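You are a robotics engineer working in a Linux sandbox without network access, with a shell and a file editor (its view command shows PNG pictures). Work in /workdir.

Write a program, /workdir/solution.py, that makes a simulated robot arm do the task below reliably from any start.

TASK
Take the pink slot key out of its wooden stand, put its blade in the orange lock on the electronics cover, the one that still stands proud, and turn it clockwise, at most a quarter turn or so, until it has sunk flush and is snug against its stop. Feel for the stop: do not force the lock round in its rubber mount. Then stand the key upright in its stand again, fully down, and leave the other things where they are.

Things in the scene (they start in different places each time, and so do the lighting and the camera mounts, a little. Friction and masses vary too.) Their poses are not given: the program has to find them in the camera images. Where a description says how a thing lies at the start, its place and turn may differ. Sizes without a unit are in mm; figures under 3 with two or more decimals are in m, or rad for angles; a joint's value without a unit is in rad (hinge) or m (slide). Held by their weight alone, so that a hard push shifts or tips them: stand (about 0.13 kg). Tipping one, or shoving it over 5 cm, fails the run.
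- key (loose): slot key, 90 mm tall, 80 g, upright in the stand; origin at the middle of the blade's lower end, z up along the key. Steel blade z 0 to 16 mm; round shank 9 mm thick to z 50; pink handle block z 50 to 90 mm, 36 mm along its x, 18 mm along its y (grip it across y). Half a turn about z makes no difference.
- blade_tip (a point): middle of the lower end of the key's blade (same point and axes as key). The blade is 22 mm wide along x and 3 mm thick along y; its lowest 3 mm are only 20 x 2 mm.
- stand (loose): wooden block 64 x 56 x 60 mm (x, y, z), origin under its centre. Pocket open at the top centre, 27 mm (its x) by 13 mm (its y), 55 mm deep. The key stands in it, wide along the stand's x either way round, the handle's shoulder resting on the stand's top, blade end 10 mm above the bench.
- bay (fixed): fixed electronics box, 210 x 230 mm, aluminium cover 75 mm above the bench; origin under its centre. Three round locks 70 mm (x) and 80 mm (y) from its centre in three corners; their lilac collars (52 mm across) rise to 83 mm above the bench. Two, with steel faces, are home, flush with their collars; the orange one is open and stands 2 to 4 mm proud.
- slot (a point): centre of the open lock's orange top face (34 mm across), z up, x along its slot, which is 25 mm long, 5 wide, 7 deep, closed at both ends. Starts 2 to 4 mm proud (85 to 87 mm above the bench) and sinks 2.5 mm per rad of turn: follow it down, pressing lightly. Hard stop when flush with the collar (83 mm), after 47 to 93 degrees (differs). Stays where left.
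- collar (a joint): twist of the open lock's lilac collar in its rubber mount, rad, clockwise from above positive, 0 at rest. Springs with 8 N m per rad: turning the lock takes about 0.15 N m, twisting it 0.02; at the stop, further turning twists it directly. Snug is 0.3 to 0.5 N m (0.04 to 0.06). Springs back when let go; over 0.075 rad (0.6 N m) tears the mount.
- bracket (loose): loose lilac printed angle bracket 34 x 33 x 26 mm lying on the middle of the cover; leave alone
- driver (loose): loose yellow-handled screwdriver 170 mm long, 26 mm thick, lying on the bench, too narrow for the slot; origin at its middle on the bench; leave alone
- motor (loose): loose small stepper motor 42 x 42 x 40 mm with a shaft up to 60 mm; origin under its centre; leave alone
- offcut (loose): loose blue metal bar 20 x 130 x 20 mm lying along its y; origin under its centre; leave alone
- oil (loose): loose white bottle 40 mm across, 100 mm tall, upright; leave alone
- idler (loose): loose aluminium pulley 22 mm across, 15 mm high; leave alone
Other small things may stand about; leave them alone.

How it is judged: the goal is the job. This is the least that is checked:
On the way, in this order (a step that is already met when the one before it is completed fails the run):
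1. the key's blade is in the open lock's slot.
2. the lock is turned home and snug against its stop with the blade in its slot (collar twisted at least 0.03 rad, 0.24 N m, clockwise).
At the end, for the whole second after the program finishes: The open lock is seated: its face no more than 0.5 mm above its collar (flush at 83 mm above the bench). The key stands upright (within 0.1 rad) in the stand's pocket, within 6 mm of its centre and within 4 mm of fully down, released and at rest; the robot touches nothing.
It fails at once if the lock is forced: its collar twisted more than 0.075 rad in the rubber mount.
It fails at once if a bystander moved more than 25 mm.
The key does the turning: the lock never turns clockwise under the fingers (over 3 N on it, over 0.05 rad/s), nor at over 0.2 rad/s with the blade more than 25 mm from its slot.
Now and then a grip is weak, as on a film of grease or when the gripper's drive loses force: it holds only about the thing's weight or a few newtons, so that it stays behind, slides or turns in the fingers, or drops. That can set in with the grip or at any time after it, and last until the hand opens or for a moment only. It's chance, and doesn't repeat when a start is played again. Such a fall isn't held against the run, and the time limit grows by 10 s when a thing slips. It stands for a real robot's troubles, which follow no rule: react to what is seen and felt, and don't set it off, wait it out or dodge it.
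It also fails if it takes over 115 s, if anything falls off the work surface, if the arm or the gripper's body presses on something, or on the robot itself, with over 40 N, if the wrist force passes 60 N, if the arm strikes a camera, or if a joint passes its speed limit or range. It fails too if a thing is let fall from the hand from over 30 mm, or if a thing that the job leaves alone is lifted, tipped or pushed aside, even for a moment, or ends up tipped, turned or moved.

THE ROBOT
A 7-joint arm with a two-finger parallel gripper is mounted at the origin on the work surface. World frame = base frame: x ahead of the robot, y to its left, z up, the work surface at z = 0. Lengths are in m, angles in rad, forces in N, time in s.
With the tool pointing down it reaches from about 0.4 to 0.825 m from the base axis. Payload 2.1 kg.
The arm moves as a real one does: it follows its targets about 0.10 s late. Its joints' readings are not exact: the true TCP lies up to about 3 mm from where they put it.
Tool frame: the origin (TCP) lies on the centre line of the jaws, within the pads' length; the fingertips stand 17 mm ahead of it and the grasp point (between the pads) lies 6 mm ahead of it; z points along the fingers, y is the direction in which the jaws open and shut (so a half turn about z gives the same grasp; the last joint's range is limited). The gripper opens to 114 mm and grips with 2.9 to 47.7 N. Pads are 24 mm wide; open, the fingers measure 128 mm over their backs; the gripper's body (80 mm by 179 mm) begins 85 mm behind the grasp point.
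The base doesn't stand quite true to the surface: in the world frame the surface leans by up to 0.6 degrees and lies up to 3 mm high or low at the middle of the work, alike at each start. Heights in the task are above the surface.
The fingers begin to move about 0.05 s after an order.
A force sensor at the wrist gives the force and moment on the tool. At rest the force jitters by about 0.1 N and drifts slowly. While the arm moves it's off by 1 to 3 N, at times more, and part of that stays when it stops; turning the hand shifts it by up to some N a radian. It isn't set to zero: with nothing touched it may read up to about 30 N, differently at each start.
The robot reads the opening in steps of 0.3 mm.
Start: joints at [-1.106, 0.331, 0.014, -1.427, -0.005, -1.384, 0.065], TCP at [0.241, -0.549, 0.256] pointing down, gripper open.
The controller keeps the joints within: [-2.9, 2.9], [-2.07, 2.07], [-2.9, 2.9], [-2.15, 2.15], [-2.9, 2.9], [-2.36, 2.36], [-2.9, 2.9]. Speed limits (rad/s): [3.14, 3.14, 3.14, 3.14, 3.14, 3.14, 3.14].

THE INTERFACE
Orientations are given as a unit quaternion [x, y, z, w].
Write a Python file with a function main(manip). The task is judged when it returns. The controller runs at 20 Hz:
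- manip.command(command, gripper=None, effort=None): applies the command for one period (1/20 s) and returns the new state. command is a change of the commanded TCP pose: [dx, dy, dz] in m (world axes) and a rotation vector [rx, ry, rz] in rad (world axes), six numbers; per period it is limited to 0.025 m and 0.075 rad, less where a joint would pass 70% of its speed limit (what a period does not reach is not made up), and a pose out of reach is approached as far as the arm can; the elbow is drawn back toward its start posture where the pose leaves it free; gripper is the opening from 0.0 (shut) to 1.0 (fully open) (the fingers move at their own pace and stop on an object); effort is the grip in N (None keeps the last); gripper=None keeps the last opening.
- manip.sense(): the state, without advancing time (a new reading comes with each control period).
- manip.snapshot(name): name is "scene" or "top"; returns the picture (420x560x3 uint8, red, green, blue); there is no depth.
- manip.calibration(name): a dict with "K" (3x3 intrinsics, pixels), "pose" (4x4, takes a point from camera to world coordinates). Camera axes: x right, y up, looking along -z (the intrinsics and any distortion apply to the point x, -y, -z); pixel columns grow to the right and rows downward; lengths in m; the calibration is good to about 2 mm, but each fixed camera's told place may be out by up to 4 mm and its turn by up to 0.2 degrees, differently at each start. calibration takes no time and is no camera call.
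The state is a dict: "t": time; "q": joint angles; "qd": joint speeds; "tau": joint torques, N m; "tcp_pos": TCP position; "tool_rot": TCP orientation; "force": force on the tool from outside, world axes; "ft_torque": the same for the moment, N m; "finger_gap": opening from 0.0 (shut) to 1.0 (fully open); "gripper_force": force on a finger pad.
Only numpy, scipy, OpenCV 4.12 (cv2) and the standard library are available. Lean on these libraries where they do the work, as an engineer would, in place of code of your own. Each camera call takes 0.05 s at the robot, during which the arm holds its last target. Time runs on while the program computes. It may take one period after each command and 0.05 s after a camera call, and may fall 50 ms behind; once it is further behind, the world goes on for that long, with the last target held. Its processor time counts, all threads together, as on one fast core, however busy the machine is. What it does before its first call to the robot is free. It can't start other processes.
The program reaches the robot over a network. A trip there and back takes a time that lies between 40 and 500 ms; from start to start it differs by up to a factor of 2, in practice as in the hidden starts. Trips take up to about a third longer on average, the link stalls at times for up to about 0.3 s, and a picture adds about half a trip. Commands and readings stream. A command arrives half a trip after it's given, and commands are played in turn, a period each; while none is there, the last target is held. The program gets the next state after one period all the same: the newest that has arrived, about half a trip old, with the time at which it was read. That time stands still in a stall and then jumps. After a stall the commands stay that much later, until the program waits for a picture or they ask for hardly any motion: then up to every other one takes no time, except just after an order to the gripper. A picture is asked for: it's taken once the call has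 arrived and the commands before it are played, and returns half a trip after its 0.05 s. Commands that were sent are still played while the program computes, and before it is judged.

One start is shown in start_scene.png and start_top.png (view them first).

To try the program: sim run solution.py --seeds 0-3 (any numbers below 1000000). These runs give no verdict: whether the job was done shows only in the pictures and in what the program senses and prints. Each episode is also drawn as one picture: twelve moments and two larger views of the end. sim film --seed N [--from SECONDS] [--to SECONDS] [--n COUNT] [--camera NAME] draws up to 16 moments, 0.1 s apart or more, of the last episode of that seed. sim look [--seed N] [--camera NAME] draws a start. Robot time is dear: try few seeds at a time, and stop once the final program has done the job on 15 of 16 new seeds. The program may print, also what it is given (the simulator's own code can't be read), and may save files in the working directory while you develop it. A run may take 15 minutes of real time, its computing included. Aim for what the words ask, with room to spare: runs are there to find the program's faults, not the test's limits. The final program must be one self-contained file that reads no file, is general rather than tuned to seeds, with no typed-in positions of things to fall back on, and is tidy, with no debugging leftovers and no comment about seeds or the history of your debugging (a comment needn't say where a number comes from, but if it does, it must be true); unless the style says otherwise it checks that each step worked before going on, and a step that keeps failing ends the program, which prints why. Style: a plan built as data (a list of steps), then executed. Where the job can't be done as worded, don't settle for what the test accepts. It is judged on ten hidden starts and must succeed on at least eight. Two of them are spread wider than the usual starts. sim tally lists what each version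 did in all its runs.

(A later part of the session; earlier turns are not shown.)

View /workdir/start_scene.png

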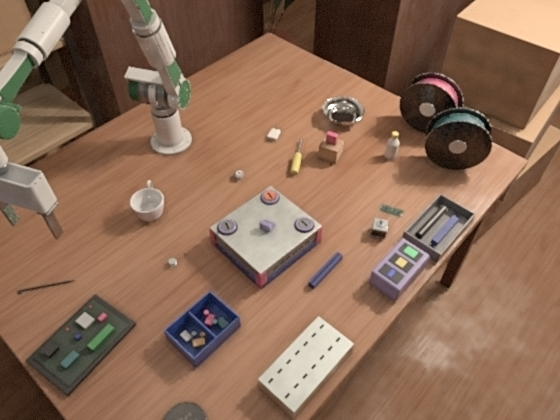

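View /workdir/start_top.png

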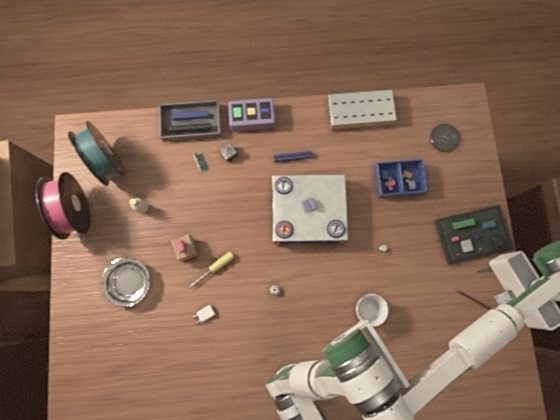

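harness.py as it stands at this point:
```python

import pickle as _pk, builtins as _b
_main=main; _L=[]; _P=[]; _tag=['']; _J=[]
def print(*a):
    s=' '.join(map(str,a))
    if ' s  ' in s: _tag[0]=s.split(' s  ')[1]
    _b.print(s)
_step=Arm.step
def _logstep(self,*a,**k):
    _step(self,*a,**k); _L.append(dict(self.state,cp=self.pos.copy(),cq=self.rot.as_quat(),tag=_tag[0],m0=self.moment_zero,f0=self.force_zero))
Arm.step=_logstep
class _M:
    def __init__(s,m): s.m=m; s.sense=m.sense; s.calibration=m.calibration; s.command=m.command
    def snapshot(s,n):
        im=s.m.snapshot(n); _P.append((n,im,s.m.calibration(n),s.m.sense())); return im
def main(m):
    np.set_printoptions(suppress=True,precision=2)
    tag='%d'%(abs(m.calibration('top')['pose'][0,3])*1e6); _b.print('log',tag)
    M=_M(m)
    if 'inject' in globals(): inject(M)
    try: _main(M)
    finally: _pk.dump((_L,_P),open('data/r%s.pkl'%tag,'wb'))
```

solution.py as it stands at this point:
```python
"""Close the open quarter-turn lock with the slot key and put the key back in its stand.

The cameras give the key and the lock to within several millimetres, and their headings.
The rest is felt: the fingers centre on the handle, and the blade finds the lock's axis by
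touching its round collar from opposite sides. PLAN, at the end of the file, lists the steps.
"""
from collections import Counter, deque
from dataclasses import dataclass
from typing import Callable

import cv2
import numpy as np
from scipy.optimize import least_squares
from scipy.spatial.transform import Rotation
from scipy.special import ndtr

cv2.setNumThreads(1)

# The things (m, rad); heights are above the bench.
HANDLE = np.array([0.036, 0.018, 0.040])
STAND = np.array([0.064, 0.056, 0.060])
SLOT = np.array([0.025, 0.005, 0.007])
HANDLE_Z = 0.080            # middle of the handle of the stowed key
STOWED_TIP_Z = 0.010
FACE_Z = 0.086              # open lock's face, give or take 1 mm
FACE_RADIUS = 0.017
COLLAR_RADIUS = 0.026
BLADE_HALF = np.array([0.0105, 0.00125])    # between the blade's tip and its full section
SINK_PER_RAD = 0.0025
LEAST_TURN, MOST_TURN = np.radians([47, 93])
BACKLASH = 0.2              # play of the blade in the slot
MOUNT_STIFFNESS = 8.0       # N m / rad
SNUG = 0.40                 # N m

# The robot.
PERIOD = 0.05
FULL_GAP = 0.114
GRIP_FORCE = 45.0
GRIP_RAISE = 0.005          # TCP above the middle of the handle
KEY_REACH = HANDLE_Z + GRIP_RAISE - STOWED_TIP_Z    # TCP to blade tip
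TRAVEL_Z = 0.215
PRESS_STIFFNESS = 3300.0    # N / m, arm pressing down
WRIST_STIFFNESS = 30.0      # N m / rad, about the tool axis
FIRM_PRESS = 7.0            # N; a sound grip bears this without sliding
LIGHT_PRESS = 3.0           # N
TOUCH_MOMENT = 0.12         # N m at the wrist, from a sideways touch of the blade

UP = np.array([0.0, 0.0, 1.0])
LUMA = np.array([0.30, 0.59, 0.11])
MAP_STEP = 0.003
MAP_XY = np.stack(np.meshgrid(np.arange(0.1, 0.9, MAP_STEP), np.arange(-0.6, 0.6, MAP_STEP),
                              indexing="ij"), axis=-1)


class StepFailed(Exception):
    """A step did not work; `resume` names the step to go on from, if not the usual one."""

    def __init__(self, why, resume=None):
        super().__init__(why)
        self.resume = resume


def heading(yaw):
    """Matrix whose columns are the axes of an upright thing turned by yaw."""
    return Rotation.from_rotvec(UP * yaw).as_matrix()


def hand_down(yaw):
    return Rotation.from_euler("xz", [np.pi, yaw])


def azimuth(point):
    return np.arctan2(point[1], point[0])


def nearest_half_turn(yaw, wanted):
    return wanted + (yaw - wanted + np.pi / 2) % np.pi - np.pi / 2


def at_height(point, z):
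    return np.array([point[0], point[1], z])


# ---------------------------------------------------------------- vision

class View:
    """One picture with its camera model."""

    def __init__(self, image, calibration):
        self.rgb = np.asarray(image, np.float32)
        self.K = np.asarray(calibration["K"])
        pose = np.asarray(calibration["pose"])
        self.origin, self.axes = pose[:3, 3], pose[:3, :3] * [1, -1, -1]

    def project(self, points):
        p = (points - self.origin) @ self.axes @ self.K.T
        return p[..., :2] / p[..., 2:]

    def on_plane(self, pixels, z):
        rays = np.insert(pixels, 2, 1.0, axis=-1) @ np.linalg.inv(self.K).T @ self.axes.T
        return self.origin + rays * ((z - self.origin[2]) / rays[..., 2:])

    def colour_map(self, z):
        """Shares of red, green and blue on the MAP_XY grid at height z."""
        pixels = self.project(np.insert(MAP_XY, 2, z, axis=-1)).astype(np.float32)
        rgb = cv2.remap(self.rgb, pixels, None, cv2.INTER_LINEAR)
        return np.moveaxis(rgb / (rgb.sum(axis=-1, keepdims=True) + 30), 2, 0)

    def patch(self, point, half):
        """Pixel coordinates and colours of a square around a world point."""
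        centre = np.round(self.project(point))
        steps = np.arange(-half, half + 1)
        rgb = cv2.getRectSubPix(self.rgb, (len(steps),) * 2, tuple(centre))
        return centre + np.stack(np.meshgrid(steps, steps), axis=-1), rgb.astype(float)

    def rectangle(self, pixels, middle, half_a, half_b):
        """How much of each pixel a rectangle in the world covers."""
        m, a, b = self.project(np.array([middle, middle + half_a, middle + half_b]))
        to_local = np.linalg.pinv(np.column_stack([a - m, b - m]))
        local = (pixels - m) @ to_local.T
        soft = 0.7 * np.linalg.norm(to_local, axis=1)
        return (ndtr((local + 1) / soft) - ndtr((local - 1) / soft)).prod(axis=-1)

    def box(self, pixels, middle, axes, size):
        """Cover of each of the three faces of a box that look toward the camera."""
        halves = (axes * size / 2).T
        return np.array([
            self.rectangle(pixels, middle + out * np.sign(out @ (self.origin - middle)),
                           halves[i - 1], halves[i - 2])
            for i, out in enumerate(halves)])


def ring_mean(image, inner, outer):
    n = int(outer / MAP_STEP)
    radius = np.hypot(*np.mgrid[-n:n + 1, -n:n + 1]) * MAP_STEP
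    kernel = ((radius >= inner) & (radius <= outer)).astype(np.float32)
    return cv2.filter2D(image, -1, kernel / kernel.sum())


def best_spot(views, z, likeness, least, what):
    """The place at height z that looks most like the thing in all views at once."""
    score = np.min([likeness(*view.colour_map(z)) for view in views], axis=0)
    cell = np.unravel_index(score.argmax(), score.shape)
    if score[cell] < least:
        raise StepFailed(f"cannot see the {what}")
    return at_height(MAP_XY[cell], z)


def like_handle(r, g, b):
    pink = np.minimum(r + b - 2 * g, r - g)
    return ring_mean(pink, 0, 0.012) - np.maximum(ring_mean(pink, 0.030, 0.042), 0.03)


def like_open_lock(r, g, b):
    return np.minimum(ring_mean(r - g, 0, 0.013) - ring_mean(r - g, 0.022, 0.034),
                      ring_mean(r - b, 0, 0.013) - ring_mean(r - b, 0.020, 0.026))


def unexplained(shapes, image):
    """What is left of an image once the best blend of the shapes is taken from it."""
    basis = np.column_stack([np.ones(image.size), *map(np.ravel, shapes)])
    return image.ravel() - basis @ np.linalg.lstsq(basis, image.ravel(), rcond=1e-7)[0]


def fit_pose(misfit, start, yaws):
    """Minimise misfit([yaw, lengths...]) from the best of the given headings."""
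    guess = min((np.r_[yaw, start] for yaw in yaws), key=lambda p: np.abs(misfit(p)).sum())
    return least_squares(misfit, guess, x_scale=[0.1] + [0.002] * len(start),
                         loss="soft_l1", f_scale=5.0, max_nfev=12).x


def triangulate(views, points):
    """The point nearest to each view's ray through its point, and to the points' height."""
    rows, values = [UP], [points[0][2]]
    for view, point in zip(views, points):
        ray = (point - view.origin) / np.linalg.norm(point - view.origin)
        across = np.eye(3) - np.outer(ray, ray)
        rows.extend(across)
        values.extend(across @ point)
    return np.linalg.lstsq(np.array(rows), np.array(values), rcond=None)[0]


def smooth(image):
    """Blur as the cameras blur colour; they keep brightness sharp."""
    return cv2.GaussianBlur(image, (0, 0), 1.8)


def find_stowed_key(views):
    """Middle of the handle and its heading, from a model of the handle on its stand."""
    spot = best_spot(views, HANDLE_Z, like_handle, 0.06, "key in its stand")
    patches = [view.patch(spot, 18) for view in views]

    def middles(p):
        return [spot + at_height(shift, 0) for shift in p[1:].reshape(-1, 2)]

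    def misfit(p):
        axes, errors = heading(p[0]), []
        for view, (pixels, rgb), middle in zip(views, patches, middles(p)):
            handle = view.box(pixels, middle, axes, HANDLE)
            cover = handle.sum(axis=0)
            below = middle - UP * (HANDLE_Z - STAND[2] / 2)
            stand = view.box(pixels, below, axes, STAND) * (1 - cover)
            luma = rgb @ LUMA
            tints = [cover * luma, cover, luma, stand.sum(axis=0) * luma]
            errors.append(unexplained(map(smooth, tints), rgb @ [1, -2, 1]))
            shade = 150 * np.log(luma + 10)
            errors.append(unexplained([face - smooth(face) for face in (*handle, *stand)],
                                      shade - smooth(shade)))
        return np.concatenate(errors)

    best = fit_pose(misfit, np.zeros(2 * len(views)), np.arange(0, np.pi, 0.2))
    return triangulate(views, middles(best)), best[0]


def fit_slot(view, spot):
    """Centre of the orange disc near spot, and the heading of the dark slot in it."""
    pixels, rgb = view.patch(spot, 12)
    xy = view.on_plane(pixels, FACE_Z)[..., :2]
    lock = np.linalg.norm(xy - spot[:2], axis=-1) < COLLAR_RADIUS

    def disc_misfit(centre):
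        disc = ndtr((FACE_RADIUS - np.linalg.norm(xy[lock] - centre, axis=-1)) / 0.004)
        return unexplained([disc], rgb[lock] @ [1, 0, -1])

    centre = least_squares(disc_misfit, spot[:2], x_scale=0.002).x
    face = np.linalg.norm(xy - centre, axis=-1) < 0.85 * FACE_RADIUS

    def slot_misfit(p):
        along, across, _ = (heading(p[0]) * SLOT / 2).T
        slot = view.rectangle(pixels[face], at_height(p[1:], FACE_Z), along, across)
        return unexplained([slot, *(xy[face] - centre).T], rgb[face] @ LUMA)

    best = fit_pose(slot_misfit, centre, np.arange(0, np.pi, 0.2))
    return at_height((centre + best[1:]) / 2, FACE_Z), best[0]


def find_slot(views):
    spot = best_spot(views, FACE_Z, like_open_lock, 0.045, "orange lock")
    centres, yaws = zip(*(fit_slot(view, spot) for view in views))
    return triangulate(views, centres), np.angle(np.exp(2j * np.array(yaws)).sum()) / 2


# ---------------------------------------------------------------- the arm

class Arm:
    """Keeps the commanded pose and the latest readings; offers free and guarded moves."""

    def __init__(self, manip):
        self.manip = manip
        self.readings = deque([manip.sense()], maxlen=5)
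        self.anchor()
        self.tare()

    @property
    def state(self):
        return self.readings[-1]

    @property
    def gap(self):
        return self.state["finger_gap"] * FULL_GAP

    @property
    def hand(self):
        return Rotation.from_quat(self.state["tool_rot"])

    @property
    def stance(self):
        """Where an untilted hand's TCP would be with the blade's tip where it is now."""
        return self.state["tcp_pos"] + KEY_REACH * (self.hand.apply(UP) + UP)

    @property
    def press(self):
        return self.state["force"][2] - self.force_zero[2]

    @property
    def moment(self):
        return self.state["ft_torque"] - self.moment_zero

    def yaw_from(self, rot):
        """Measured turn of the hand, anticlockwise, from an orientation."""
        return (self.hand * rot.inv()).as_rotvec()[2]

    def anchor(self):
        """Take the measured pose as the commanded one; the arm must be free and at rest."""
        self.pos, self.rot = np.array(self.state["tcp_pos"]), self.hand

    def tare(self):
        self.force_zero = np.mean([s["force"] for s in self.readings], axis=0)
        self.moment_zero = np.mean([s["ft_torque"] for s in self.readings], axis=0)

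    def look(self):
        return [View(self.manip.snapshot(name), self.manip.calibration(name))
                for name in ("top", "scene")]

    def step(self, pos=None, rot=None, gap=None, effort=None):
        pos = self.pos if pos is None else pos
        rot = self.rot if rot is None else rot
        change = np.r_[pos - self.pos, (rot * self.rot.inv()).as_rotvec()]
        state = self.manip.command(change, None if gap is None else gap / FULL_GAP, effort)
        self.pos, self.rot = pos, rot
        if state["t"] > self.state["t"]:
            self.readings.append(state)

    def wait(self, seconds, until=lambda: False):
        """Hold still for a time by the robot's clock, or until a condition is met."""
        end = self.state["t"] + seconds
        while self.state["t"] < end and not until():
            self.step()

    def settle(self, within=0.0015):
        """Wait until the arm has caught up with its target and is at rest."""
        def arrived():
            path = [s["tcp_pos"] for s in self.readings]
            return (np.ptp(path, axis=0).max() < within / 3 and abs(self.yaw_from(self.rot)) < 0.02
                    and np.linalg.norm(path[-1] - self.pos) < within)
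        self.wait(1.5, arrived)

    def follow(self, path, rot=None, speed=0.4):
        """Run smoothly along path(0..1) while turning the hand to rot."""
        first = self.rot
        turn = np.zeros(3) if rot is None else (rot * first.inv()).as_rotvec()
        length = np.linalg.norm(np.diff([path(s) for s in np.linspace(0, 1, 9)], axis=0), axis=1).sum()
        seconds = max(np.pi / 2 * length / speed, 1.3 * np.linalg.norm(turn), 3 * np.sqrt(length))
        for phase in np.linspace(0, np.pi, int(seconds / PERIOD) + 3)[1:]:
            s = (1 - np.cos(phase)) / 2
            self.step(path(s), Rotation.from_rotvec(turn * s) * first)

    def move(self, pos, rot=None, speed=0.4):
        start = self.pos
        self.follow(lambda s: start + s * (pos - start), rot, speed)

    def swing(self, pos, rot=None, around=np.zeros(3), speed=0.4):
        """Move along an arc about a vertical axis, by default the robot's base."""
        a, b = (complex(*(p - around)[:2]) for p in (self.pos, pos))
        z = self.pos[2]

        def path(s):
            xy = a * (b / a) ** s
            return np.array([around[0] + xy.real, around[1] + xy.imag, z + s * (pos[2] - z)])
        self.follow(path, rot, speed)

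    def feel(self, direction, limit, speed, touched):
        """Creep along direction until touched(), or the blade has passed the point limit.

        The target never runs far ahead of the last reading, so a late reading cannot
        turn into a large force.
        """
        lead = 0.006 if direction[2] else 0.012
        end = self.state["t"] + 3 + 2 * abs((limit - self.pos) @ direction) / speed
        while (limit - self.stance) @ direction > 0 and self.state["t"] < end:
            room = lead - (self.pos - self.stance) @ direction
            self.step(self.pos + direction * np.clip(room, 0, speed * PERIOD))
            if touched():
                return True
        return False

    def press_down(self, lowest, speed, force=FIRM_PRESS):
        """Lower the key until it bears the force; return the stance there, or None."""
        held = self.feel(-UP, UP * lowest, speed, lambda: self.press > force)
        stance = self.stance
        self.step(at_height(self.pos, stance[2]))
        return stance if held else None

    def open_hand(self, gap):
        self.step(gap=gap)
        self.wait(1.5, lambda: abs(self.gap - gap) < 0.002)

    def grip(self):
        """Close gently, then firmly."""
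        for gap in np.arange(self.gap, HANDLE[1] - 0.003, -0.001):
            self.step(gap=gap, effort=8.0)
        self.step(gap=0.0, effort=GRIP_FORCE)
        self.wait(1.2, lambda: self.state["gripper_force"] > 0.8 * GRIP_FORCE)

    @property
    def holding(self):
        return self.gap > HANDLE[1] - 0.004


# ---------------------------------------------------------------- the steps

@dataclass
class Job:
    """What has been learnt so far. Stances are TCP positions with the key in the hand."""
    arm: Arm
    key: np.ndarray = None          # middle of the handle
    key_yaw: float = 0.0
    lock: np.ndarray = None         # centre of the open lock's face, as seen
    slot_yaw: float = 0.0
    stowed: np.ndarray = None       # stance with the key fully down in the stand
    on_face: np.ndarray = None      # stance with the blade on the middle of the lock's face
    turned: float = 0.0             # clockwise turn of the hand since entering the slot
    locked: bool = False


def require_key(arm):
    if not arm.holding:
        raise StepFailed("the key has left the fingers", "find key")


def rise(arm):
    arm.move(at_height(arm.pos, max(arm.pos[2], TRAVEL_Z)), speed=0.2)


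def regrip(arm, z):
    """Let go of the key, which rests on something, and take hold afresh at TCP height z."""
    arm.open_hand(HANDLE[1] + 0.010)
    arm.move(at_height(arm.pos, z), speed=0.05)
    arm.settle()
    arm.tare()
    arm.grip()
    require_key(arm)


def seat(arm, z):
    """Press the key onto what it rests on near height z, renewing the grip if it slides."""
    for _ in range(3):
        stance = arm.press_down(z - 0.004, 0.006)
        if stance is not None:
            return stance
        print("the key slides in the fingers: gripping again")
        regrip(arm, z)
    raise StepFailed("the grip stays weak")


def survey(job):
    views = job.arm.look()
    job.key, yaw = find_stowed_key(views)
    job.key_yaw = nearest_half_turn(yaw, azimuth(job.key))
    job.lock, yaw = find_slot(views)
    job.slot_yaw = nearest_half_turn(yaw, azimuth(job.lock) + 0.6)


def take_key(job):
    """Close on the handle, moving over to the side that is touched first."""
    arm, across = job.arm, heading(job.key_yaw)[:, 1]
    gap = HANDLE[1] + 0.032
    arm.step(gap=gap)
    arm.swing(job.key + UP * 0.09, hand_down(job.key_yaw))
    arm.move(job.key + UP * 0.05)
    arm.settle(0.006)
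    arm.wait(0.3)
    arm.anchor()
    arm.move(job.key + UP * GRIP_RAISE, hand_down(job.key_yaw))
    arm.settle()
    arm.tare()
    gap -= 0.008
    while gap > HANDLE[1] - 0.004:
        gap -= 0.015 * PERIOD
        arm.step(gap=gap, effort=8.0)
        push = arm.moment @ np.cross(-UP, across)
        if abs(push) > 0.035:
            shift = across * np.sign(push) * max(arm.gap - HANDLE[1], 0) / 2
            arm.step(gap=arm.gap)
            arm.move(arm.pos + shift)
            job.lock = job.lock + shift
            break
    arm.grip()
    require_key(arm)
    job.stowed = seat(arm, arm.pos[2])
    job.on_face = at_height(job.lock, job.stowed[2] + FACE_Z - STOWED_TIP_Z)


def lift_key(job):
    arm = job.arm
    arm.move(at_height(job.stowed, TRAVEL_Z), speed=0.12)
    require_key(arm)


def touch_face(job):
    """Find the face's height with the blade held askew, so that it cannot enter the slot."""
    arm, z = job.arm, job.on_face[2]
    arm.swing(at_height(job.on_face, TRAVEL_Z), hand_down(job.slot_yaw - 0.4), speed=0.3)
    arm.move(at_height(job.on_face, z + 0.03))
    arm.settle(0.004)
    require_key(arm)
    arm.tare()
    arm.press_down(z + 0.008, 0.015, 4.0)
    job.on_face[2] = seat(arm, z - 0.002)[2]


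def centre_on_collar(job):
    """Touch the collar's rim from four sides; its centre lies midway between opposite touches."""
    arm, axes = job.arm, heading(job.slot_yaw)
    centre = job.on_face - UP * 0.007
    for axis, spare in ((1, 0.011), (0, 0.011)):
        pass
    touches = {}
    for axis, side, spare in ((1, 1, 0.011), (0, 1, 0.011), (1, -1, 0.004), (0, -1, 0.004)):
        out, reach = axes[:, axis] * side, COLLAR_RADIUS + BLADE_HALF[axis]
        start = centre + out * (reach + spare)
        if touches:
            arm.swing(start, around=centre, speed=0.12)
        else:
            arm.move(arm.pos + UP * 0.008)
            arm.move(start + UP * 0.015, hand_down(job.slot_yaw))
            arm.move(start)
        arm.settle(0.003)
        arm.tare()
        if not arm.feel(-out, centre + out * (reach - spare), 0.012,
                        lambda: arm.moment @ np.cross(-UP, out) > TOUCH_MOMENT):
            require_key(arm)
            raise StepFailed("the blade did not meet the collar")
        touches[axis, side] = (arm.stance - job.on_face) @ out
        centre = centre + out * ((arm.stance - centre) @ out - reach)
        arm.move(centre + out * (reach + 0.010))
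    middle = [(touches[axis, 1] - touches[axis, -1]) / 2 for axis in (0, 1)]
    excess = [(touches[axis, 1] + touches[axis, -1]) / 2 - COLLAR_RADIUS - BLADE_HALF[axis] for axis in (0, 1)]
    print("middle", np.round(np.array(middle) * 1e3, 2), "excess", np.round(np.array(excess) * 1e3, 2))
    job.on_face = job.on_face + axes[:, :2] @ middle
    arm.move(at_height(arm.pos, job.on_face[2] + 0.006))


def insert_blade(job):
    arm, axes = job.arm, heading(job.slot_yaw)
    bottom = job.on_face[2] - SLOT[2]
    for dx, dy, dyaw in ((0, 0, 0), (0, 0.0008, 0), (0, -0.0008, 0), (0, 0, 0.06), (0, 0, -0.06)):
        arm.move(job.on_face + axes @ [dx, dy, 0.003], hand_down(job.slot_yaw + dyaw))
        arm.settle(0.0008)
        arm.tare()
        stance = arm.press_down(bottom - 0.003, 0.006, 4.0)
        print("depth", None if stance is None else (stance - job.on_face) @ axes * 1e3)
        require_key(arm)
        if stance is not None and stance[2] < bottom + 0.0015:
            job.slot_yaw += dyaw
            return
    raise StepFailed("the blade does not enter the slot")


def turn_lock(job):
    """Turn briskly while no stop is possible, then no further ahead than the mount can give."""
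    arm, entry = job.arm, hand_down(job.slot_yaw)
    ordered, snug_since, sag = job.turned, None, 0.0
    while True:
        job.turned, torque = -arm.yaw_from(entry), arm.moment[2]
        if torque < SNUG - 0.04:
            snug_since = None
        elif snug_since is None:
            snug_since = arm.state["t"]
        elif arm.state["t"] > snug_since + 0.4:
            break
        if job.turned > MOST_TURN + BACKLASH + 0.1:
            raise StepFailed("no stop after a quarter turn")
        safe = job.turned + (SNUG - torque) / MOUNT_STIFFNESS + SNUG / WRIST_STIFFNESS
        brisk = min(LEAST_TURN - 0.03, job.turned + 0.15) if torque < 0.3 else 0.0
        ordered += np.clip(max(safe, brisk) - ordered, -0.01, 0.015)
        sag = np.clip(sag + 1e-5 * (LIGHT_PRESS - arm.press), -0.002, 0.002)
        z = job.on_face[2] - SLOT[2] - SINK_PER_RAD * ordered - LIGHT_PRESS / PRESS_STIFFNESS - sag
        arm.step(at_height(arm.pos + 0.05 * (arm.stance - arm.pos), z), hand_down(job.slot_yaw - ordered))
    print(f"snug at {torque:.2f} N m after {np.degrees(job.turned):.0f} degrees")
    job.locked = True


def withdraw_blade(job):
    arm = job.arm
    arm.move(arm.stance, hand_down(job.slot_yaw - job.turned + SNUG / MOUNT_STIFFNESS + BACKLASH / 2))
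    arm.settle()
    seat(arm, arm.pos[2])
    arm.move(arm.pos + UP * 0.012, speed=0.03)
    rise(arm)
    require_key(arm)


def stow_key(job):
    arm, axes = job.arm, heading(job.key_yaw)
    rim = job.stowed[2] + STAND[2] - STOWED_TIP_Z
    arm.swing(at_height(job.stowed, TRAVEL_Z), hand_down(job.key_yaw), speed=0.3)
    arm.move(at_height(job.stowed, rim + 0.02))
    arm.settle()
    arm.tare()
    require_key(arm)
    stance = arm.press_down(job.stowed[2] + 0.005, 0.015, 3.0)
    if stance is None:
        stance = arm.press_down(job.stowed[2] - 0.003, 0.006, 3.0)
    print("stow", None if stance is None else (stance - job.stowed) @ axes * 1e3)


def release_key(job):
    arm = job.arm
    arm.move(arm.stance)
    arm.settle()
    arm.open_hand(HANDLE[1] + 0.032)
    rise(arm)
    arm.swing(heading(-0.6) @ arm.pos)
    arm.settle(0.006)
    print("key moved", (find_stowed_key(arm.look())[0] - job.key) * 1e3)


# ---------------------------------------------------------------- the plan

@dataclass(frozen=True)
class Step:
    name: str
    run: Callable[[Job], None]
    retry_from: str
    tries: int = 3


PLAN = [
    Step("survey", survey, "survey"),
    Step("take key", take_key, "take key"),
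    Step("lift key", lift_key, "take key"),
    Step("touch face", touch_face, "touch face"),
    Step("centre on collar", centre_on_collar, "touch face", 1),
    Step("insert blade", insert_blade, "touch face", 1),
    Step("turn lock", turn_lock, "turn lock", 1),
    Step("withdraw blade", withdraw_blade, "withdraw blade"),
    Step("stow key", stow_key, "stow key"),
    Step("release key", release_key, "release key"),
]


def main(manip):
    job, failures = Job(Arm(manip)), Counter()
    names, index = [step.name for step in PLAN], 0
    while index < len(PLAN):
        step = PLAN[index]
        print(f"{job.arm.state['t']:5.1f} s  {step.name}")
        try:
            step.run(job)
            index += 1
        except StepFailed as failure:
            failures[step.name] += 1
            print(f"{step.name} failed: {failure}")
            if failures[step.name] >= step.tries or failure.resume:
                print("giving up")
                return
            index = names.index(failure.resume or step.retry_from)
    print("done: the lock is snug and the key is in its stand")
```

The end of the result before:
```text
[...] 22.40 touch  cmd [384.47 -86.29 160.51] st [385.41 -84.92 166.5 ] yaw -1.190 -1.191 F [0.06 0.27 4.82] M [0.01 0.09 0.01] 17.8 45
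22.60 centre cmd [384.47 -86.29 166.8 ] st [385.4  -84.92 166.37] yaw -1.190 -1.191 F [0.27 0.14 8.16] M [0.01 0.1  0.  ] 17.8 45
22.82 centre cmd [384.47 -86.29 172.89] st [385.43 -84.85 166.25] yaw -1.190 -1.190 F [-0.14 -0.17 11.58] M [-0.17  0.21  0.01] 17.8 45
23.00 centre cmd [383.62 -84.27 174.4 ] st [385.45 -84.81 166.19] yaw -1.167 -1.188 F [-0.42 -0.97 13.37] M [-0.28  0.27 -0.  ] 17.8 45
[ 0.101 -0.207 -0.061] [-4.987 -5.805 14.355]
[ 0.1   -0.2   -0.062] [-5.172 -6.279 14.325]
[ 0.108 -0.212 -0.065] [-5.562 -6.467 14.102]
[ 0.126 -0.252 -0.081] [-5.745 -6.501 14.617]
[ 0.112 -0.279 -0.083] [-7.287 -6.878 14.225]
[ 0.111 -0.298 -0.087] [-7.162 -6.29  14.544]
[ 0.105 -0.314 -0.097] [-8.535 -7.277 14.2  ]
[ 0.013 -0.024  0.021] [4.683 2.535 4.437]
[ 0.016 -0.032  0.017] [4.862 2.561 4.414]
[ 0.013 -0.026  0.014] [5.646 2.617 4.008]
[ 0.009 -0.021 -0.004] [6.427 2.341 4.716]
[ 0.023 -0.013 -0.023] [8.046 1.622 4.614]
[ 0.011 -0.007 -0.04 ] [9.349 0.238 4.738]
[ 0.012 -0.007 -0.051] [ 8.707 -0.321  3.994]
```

```bash
cd /workdir; python3 - <<'E'
s=open('solution.py').read()
a=s.index("# ---------------------------------------------------------------- the arm")
head=s[:a]
head=head.replace("""BLADE_HALF = np.array([0.0105, 0.00125])    # between the blade's tip and its full section
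""","""TIP_HALF = np.array([0.010, 0.001])         # half width and half thickness of the blade's tip
""").replace("""TOUCH_MOMENT = 0.12 ""","""TOUCH_MOMENT = 0.10 """).replace("WRIST_STIFFNESS = 30.0 ","WRIST_STIFFNESS = 40.0 ").replace("""
UP = np""","""WIDE_GAP = 0.050
ASKEW = 1.2                 # about the middle of the range in which the stop lies

UP = np""",1)
body='''# ---------------------------------------------------------------- the arm

class Arm:
    """Keeps the commanded pose and the latest readings; offers free and guarded moves."""

    def __init__(self, manip):
        self.manip = manip
        self.readings = deque([manip.sense()], maxlen=5)
        self.anchor()
        self.tare()

    @property
    def state(self):
        return self.readings[-1]

    @property
    def gap(self):
        return self.state["finger_gap"] * FULL_GAP

    @property
    def holding(self):
        return self.gap > HANDLE[1] - 0.004

    @property
    def hand(self):
        return Rotation.from_quat(self.state["tool_rot"])

    @property
    def stance(self):
        """Measured TCP position plus the blade tip's shift as the wrist gives way."""
        return self.state["tcp_pos"] + KEY_REACH * (self.hand.apply(UP) - self.rot.apply(UP))

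    @property
    def press(self):
        return self.state["force"][2] - self.force_zero[2]

    @property
    def moment(self):
        return self.state["ft_torque"] - self.hand.apply(self.moment_zero)

    def side_load(self, direction):
        """Moment at the wrist from a push on the key along a level direction."""
        return self.moment @ np.cross(-UP, direction)

    def yaw_from(self, rot):
        """Measured turn of the hand, anticlockwise, from an orientation."""
        return (self.hand * rot.inv()).as_rotvec()[2]

    def anchor(self):
        """Take the measured pose as the commanded one; the arm must be free and at rest."""
        self.pos, self.rot = np.array(self.state["tcp_pos"]), self.hand

    def tare(self):
        """Zero the wrist sensor. The moment's zero is kept in the hand's frame."""
        self.force_zero = np.mean([s["force"] for s in self.readings], axis=0)
        moment = np.mean([s["ft_torque"] for s in self.readings], axis=0)
        self.moment_zero = self.hand.inv().apply(moment)

    def look(self):
        return [View(self.manip.snapshot(name), self.manip.calibration(name))
                for name in ("top", "scene")]

    def step(self, pos=None, rot=None, gap=None, effort=None):
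        pos = self.pos if pos is None else pos
        rot = self.rot if rot is None else rot
        change = np.r_[pos - self.pos, (rot * self.rot.inv()).as_rotvec()]
        state = self.manip.command(change, None if gap is None else gap / FULL_GAP, effort)
        self.pos, self.rot = pos, rot
        if state["t"] > self.state["t"]:
            self.readings.append(state)

    def wait(self, seconds, until=lambda: False):
        """Hold still for a time by the robot's clock, or until a condition is met."""
        end = self.state["t"] + seconds
        while self.state["t"] < end and not until():
            self.step()

    def settle(self, within=0.002):
        """Wait until the arm has caught up with its target and is at rest."""
        def arrived():
            path = [s["tcp_pos"] for s in self.readings]
            return (np.ptp(path, axis=0).max() < within / 3
                    and np.linalg.norm(path[-1] - self.pos) < within
                    and abs(self.yaw_from(self.rot)) < 0.02)
        self.wait(1.5, arrived)

    def follow(self, path, rot, speed):
        """Run smoothly along path(0..1) while turning the hand to rot."""
        first = self.rot
        turn = np.zeros(3) if rot is None else (rot * first.inv()).as_rotvec()
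        legs = np.diff([path(s) for s in np.linspace(0, 1, 9)], axis=0)
        length = np.linalg.norm(legs, axis=1).sum()
        seconds = max(np.pi / 2 * length / speed, 3 * np.sqrt(length), 1.3 * np.linalg.norm(turn))
        for phase in np.linspace(0, np.pi, int(seconds / PERIOD) + 3)[1:]:
            s = (1 - np.cos(phase)) / 2
            self.step(path(s), Rotation.from_rotvec(turn * s) * first)

    def move(self, pos, rot=None, speed=0.4):
        start = self.pos
        self.follow(lambda s: start + s * (pos - start), rot, speed)

    def swing(self, pos, rot=None, around=(0.0, 0.0), speed=0.4):
        """Move along an arc about a vertical axis, by default the robot's base."""
        hub, a, b = (complex(p[0], p[1]) for p in (around, self.pos, pos))
        z = self.pos[2]

        def path(s):
            xy = hub + (a - hub) * ((b - hub) / (a - hub)) ** s
            return np.array([xy.real, xy.imag, z + s * (pos[2] - z)])
        self.follow(path, rot, speed)

    def rise(self):
        self.move(at_height(self.pos, max(self.pos[2], TRAVEL_Z)), speed=0.2)

    def feel(self, direction, limit, touched, slow_for=np.inf):
        """Creep along direction until touched(): return the stance there, or None at limit.

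        Only the last slow_for before the point limit is taken at the slowest speed. The target
        never runs far ahead of the last reading, so a late reading cannot turn into a large force.
        """
        end = self.state["t"] + 3 + abs((limit - self.pos) @ direction) / 0.004
        while (limit - self.stance) @ direction > 0 and self.state["t"] < end:
            speed, lead = (0.006, 0.006) if (limit - self.pos) @ direction < slow_for else (0.018, 0.008)
            error = self.stance - self.pos
            target = self.pos + direction * np.clip(lead + error @ direction, 0, speed * PERIOD)
            if direction[2] and self.press < 1.5:
                # A steady sideways error in free descent is an error in the commanded pose.
                self.pos = self.pos + 0.05 * np.clip(at_height(error, 0), -0.0005, 0.0005)
            self.step(target)
            if touched():
                stance = self.stance
                self.step(self.pos + direction * ((stance - self.pos) @ direction))
                return stance
        return None

    def press_down(self, z, force, give=0.004):
        """Lower the key onto something expected near stance height z."""
        return self.feel(-UP, UP * (z - give), lambda: self.press > force, 2 * give + 0.003)

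    def open_hand(self, gap):
        self.step(gap=gap)
        self.wait(1.5, lambda: abs(self.gap - gap) < 0.002)

    def grip(self):
        """Close gently, then firmly."""
        for gap in np.arange(self.gap, HANDLE[1] - 0.003, -0.001):
            self.step(gap=gap, effort=8.0)
        self.step(gap=0.0, effort=GRIP_FORCE)
        self.wait(1.2, lambda: self.state["gripper_force"] > 0.8 * GRIP_FORCE)


# ---------------------------------------------------------------- the steps

@dataclass
class Job:
    """What has been learnt so far. Stances are TCP positions with the key in the hand."""
    arm: Arm
    key: np.ndarray = None          # middle of the stowed handle, as seen
    key_yaw: float = 0.0
    lock: np.ndarray = None         # centre of the open lock's face, as seen
    slot_yaw: float = 0.0
    stowed: np.ndarray = None       # stance with the key fully down in the stand
    on_face: np.ndarray = None      # stance with the blade on the middle of the lock's face
    askew_zero: np.ndarray = None   # zero of the moment with the hand turned by ASKEW
    entry_zero: np.ndarray = None   # and with the hand in line with the open slot
    lean: float = 0.0               # shift of the blade's tip along its width by a turn in the grip
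    turned: float = 0.0             # clockwise turn of the hand since entering the slot
    locked: bool = False


def require_key(arm):
    if not arm.holding:
        raise StepFailed("the key has left the fingers", "find key")


def regrip(arm, pos, rot=None):
    """Let go of the key, which rests on something, and take hold of it afresh."""
    arm.open_hand(HANDLE[1] + 0.010)
    arm.move(pos, rot)
    arm.settle()
    arm.tare()
    arm.grip()
    require_key(arm)


def seat(arm, z, give=0.004):
    """Press the key onto a support near stance height z, renewing the grip if it slides."""
    for _ in range(3):
        stance = arm.press_down(z, FIRM_PRESS, give)
        require_key(arm)
        if stance is not None:
            return stance
        print("the key slides in the fingers: gripping it again")
        regrip(arm, at_height(arm.pos, z))
    raise StepFailed("the key finds no support, or the grip stays weak")


def survey(job):
    views = job.arm.look()
    job.key, yaw = find_stowed_key(views)
    job.key_yaw = nearest_half_turn(yaw, azimuth(job.key))
    job.lock, yaw = find_slot(views)
    job.slot_yaw = nearest_half_turn(yaw, azimuth(job.lock) + ASKEW / 2)


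def take_key(job):
    """Close on the handle, moving over to the side that is touched first."""
    arm, across = job.arm, heading(job.key_yaw)[:, 1]
    arm.step(gap=WIDE_GAP)
    arm.swing(at_height(job.key, TRAVEL_Z - 0.03), hand_down(job.key_yaw))
    arm.move(job.key + UP * 0.05)
    arm.settle(0.006)
    arm.wait(0.4)
    arm.anchor()
    arm.move(job.key + UP * GRIP_RAISE, hand_down(job.key_yaw))
    arm.settle()
    arm.tare()
    shift = np.zeros(3)
    for gap in np.arange(WIDE_GAP - 0.008, HANDLE[1] - 0.004, -0.015 * PERIOD):
        arm.step(gap=gap, effort=8.0)
        if abs(arm.side_load(across)) > 0.035:
            shift = across * np.sign(arm.side_load(across)) * max(arm.gap - HANDLE[1], 0) / 2
            arm.step(gap=arm.gap)
            arm.move(arm.pos + shift)
            break
    arm.grip()
    require_key(arm)
    job.stowed = seat(arm, arm.stance[2])
    job.on_face = at_height(job.lock + shift, job.stowed[2] + FACE_Z - STOWED_TIP_Z)
    print("shift", shift*1e3, "stowed", job.stowed*1e3)


def lift_key(job):
    job.arm.move(at_height(job.stowed, TRAVEL_Z), speed=0.12)
    require_key(job.arm)


def touch_face(job):
    """Find the face's height with the blade held askew, so that it cannot enter the slot."""
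    arm, z = job.arm, job.on_face[2]
    arm.rise()
    arm.swing(at_height(job.on_face, TRAVEL_Z), hand_down(job.slot_yaw - ASKEW), speed=0.3)
    arm.move(job.on_face + UP * 0.028)
    arm.settle(0.004)
    require_key(arm)
    arm.tare()
    job.askew_zero = arm.moment_zero
    job.on_face[2] = seat(arm, z, 0.006)[2]
    print("face", (job.on_face[2]-z)*1e3)
    if job.on_face[2] > z + 0.006:
        regrip(arm, at_height(arm.pos, z))
        raise StepFailed("the key had slid down in the fingers")


def centre_on_collar(job):
    """Touch the collar's rim from four sides; its centre lies midway between opposite touches."""
    arm, axes = job.arm, heading(job.slot_yaw)
    centre, touches = job.on_face - UP * 0.007, np.zeros((2, 2))
    rim = COLLAR_RADIUS + TIP_HALF
    arm.move(job.on_face + UP * 0.010)
    arm.move(job.on_face + UP * 0.010 + axes[:, 1] * (rim[1] + 0.011), hand_down(job.slot_yaw))
    for side, (sign, doubt) in enumerate(((1, 0.011), (-1, 0.005))):
        for axis in (1, 0):
            out = axes[:, axis] * sign
            arm.swing(centre + out * (rim[axis] + doubt - 0.002), around=centre, speed=0.12)
            arm.settle(0.003)
            arm.tare()
            stance = arm.feel(-out, centre + out * (rim[axis] - doubt - 0.002),
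                              lambda: arm.side_load(out) > TOUCH_MOMENT)
            require_key(arm)
            if stance is None:
                raise StepFailed("the blade did not meet the collar")
            touches[side, axis] = (stance - job.on_face) @ axes[:, axis]
            centre = centre + out * ((stance - centre) @ out - rim[axis])
            arm.move(centre + out * (rim[axis] + 0.008))
    print("middle", touches.mean(0) * 1e3, "excess", ((touches[0]-touches[1])/2-rim) * 1e3)
    job.on_face = job.on_face + axes[:, :2] @ touches.mean(axis=0)
    arm.move(at_height(arm.pos, job.on_face[2] + 0.010))


def insert_blade(job):
    arm, axes = job.arm, heading(job.slot_yaw)
    bottom = job.on_face[2] - SLOT[2]
    for dx, dy, dyaw in ((0, 0, 0), (0, 0.0008, 0), (0, -0.0008, 0), (0, 0, 0.06), (0, 0, -0.06)):
        above = job.on_face + axes @ [dx, dy, 0.008]
        arm.move(at_height(arm.pos, max(arm.pos[2], above[2])))
        arm.move(above, hand_down(job.slot_yaw + dyaw))
        arm.settle()
        arm.tare()
        stance = arm.feel(-UP, UP * (bottom - 0.003), lambda: arm.press > 4.0)
        print("depth", None if stance is None else (stance - job.on_face) @ axes * 1e3)
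        require_key(arm)
        if stance is None:
            raise StepFailed("the key slides in the fingers")
        if stance[2] < bottom + 0.0015:
            job.slot_yaw += dyaw
            job.entry_zero = arm.moment_zero
            return
    raise StepFailed("the blade does not enter the slot")


def turn_lock(job):
    """Turn briskly while no stop is possible, then no further ahead than the mount can give."""
    arm, entry = job.arm, hand_down(job.slot_yaw)
    ordered, sag, snug_since = job.turned, 0.0, np.inf
    end = arm.state["t"] + 35
    while arm.state["t"] < snug_since + 0.4:
        job.turned = -arm.yaw_from(entry)
        arm.moment_zero = job.entry_zero + (job.askew_zero - job.entry_zero) * job.turned / ASKEW
        torque = arm.moment[2]
        snug_since = min(snug_since, arm.state["t"]) if torque > SNUG - 0.04 else np.inf
        if job.turned > MOST_TURN + BACKLASH + 0.1 or arm.state["t"] > end:
            raise StepFailed("no stop was felt")
        safe = job.turned + (SNUG - torque) / MOUNT_STIFFNESS + SNUG / WRIST_STIFFNESS
        brisk = min(LEAST_TURN - 0.03, job.turned + 0.15) if torque < 0.3 else 0.0
        ordered += np.clip(max(safe, brisk) - ordered, -0.01, 0.015)
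        sag = np.clip(sag + 1e-5 * (LIGHT_PRESS - arm.press), -0.002, 0.002)
        z = job.on_face[2] - SLOT[2] - SINK_PER_RAD * ordered - sag
        give_way = 0.05 * (arm.stance - arm.pos) + 1.5e-4 * np.cross(arm.moment, -UP)
        arm.step(at_height(arm.pos + give_way, z), hand_down(job.slot_yaw - ordered))
    print(f"snug at {torque:.2f} N m after {np.degrees(job.turned):.0f} degrees", job.askew_zero - job.entry_zero)
    job.locked = True


def withdraw_blade(job):
    arm = job.arm
    slack = job.turned - SNUG / MOUNT_STIFFNESS - BACKLASH / 3
    arm.move(arm.stance, hand_down(job.slot_yaw - slack))
    arm.settle()
    seat(arm, arm.stance[2])
    arm.move(arm.pos + UP * 0.012, speed=0.03)
    arm.rise()
    require_key(arm)


def stow_key(job):
    """Lower the key into the pocket, trying beside the last place if it lands on the rim."""
    arm, axes = job.arm, heading(job.key_yaw)
    depth = STAND[2] - STOWED_TIP_Z
    arm.swing(at_height(job.stowed, TRAVEL_Z), hand_down(job.key_yaw), speed=0.3)
    arm.move(job.stowed + UP * (depth + 0.025))
    arm.settle(0.004)
    arm.tare()
    along = iter([0.003, -0.003, 0.006, -0.006, 0.009, -0.009])
    across = iter([0.0025, -0.0025, 0.005, -0.005])
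    offset = [0.0, 0.0]
    while None not in offset:
        require_key(arm)
        arm.move(at_height(job.stowed + axes[:, :2] @ offset, arm.pos[2]))
        stance = arm.press_down(job.stowed[2], 3.0)
        print("stow", None if stance is None else (stance - job.stowed) @ axes * 1e3)
        require_key(arm)
        height = 0.0 if stance is None else stance[2] - job.stowed[2]
        if height < 0.028:
            return
        if height < 0.040:
            offset[1] = next(across, None)      # the shank is on the rim
        else:
            offset[0] = next(along, None)       # the blade is
        arm.move(arm.pos + UP * 0.010)
    raise StepFailed("the key does not enter the pocket")


def release_key(job):
    arm = job.arm
    arm.move(arm.stance)
    arm.settle()
    arm.open_hand(WIDE_GAP)
    arm.rise()
    arm.swing(heading(-0.6) @ arm.pos)
    arm.settle(0.006)
    print("key moved", (find_stowed_key(arm.look())[0] - job.key) * 1e3)


'''
open('solution.py','w').write(head+body+s[s.index("# ---------------------------------------------------------------- the plan"):])
E
sed -i "s/m0=self.moment_zero/m0=self.hand.apply(self.moment_zero)/" harness.py
cat solution.py harness.py > dev.py; sim run dev.py --seeds 1-4
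```

```text
seed 1: ran (69.23 s, 0.65 s of it while the program computed)
  peaks (forces smoothed over 0.04 s; joint_speed as a share of its limit): {'wrist_N': 12.65, 'joint_speed': 0.34}
  printed:
    log 259553
      0.0 s  survey
      0.0 s  take key
    shift [ 0.84 -4.27 -0.  ] stowed [473.09 170.58  83.83]
     10.6 s  lift key
     12.4 s  touch face
    face 0.023882243863043717
     19.2 s  centre on collar
    middle [-0.28  0.76] excess [-1.51 -0.83]
     35.8 s  insert blade
    depth [-0.02 -0.03 -6.86]
     40.3 s  turn lock
    snug at 0.40 N m after 74 degrees [-0.    0.   -0.05]
     50.4 s  withdraw blade
     53.3 s  stow key
    stow [ 0.02 -0.01  0.05]
     62.8 s  release key
    key moved [ 0.19 -0.54  0.04]
    done: the lock is snug and the key is in its stand
seed 2: ran (84.38 s, 0.67 s of it while the program computed)
  peaks (forces smoothed over 0.04 s; joint_speed as a share of its limit): {'wrist_N': 14.01, 'joint_speed': 0.33}
  printed:
    log 269212
      0.0 s  survey
      0.0 s  take key
    shift [0. 0. 0.] stowed [557.78 342.86  87.96]
     13.3 s  lift key
     15.0 s  touch face
    face 2.0968020339613425
     22.8 s  centre on collar
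    middle [ 4.94 -1.97] excess [-2.15 -1.21]
     41.0 s  insert blade
    depth [ 0.04 -0.04 -6.9 ]
     45.9 s  turn lock
    snug at 0.40 N m after 103 degrees [-0.03 -0.02 -0.04]
     63.2 s  withdraw blade
     66.0 s  stow key
    stow [0.05 0.02 0.07]
     77.0 s  release key
    key moved [-0.62 -0.69  0.19]
    done: the lock is snug and the key is in its stand
seed 3: ran (85.42 s, 0.51 s of it while the program computed)
  peaks (forces smoothed over 0.04 s; joint_speed as a share of its limit): {'wrist_N': 16.05, 'joint_speed': 0.33}
  printed:
    log 282467
      0.0 s  survey
      0.0 s  take key
    the key slides in the fingers: gripping it again
    shift [-1.32  3.08  0.  ] stowed [603.76 148.42  87.26]
     16.3 s  lift key
     18.1 s  touch face
    face 0.27058458078477177
     26.5 s  centre on collar
    middle [2.4  1.11] excess [-1.08 -1.81]
     43.8 s  insert blade
    depth [-0.03 -0.03 -6.83]
     48.6 s  turn lock
    snug at 0.38 N m after 87 degrees [ 0.01 -0.03 -0.01]
     62.0 s  withdraw blade
     65.3 s  stow key
    stow [ 0.04 -0.03  0.06]
     78.1 s  release key
    key moved [-0.97 -1.07 -0.09]
    done: the lock is snug and the key is in its stand
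seed 4: ran (80.82 s, 0.65 s of it while the program computed)
  peaks (forces smoothed over 0.04 s; joint_speed as a share of its limit): {'wrist_N': 15.15, 'joint_speed': 0.34}
  printed:
    log 260176
      0.0 s  survey
      0.0 s  take key
    shift [0. 0. 0.] stowed [541.09 220.09  87.43]
     12.0 s  lift key
     13.7 s  touch face
    face 0.37325752488598374
     21.8 s  centre on collar
    middle [-0.42  4.69] excess [-1.29 -1.88]
     39.9 s  insert blade
    depth [-0.01 -0.04 -6.83]
     44.6 s  turn lock
    snug at 0.38 N m after 87 degrees [-0.08  0.19 -0.06]
     58.5 s  withdraw blade
     61.4 s  stow key
    stow [ 0.04 -0.01  0.05]
     73.3 s  release key
    key moved [ 0.1  -1.74  0.01]
    done: the lock is snug and the key is in its stand
seed 1 drawn, picture: /workdir/pics/film_23_1.png
seed 2 drawn, picture: /workdir/pics/film_23_2.png
seed 3 drawn, picture: /workdir/pics/film_23_3.png
seed 4 drawn, picture: /workdir/pics/film_23_4.png
4 run
```

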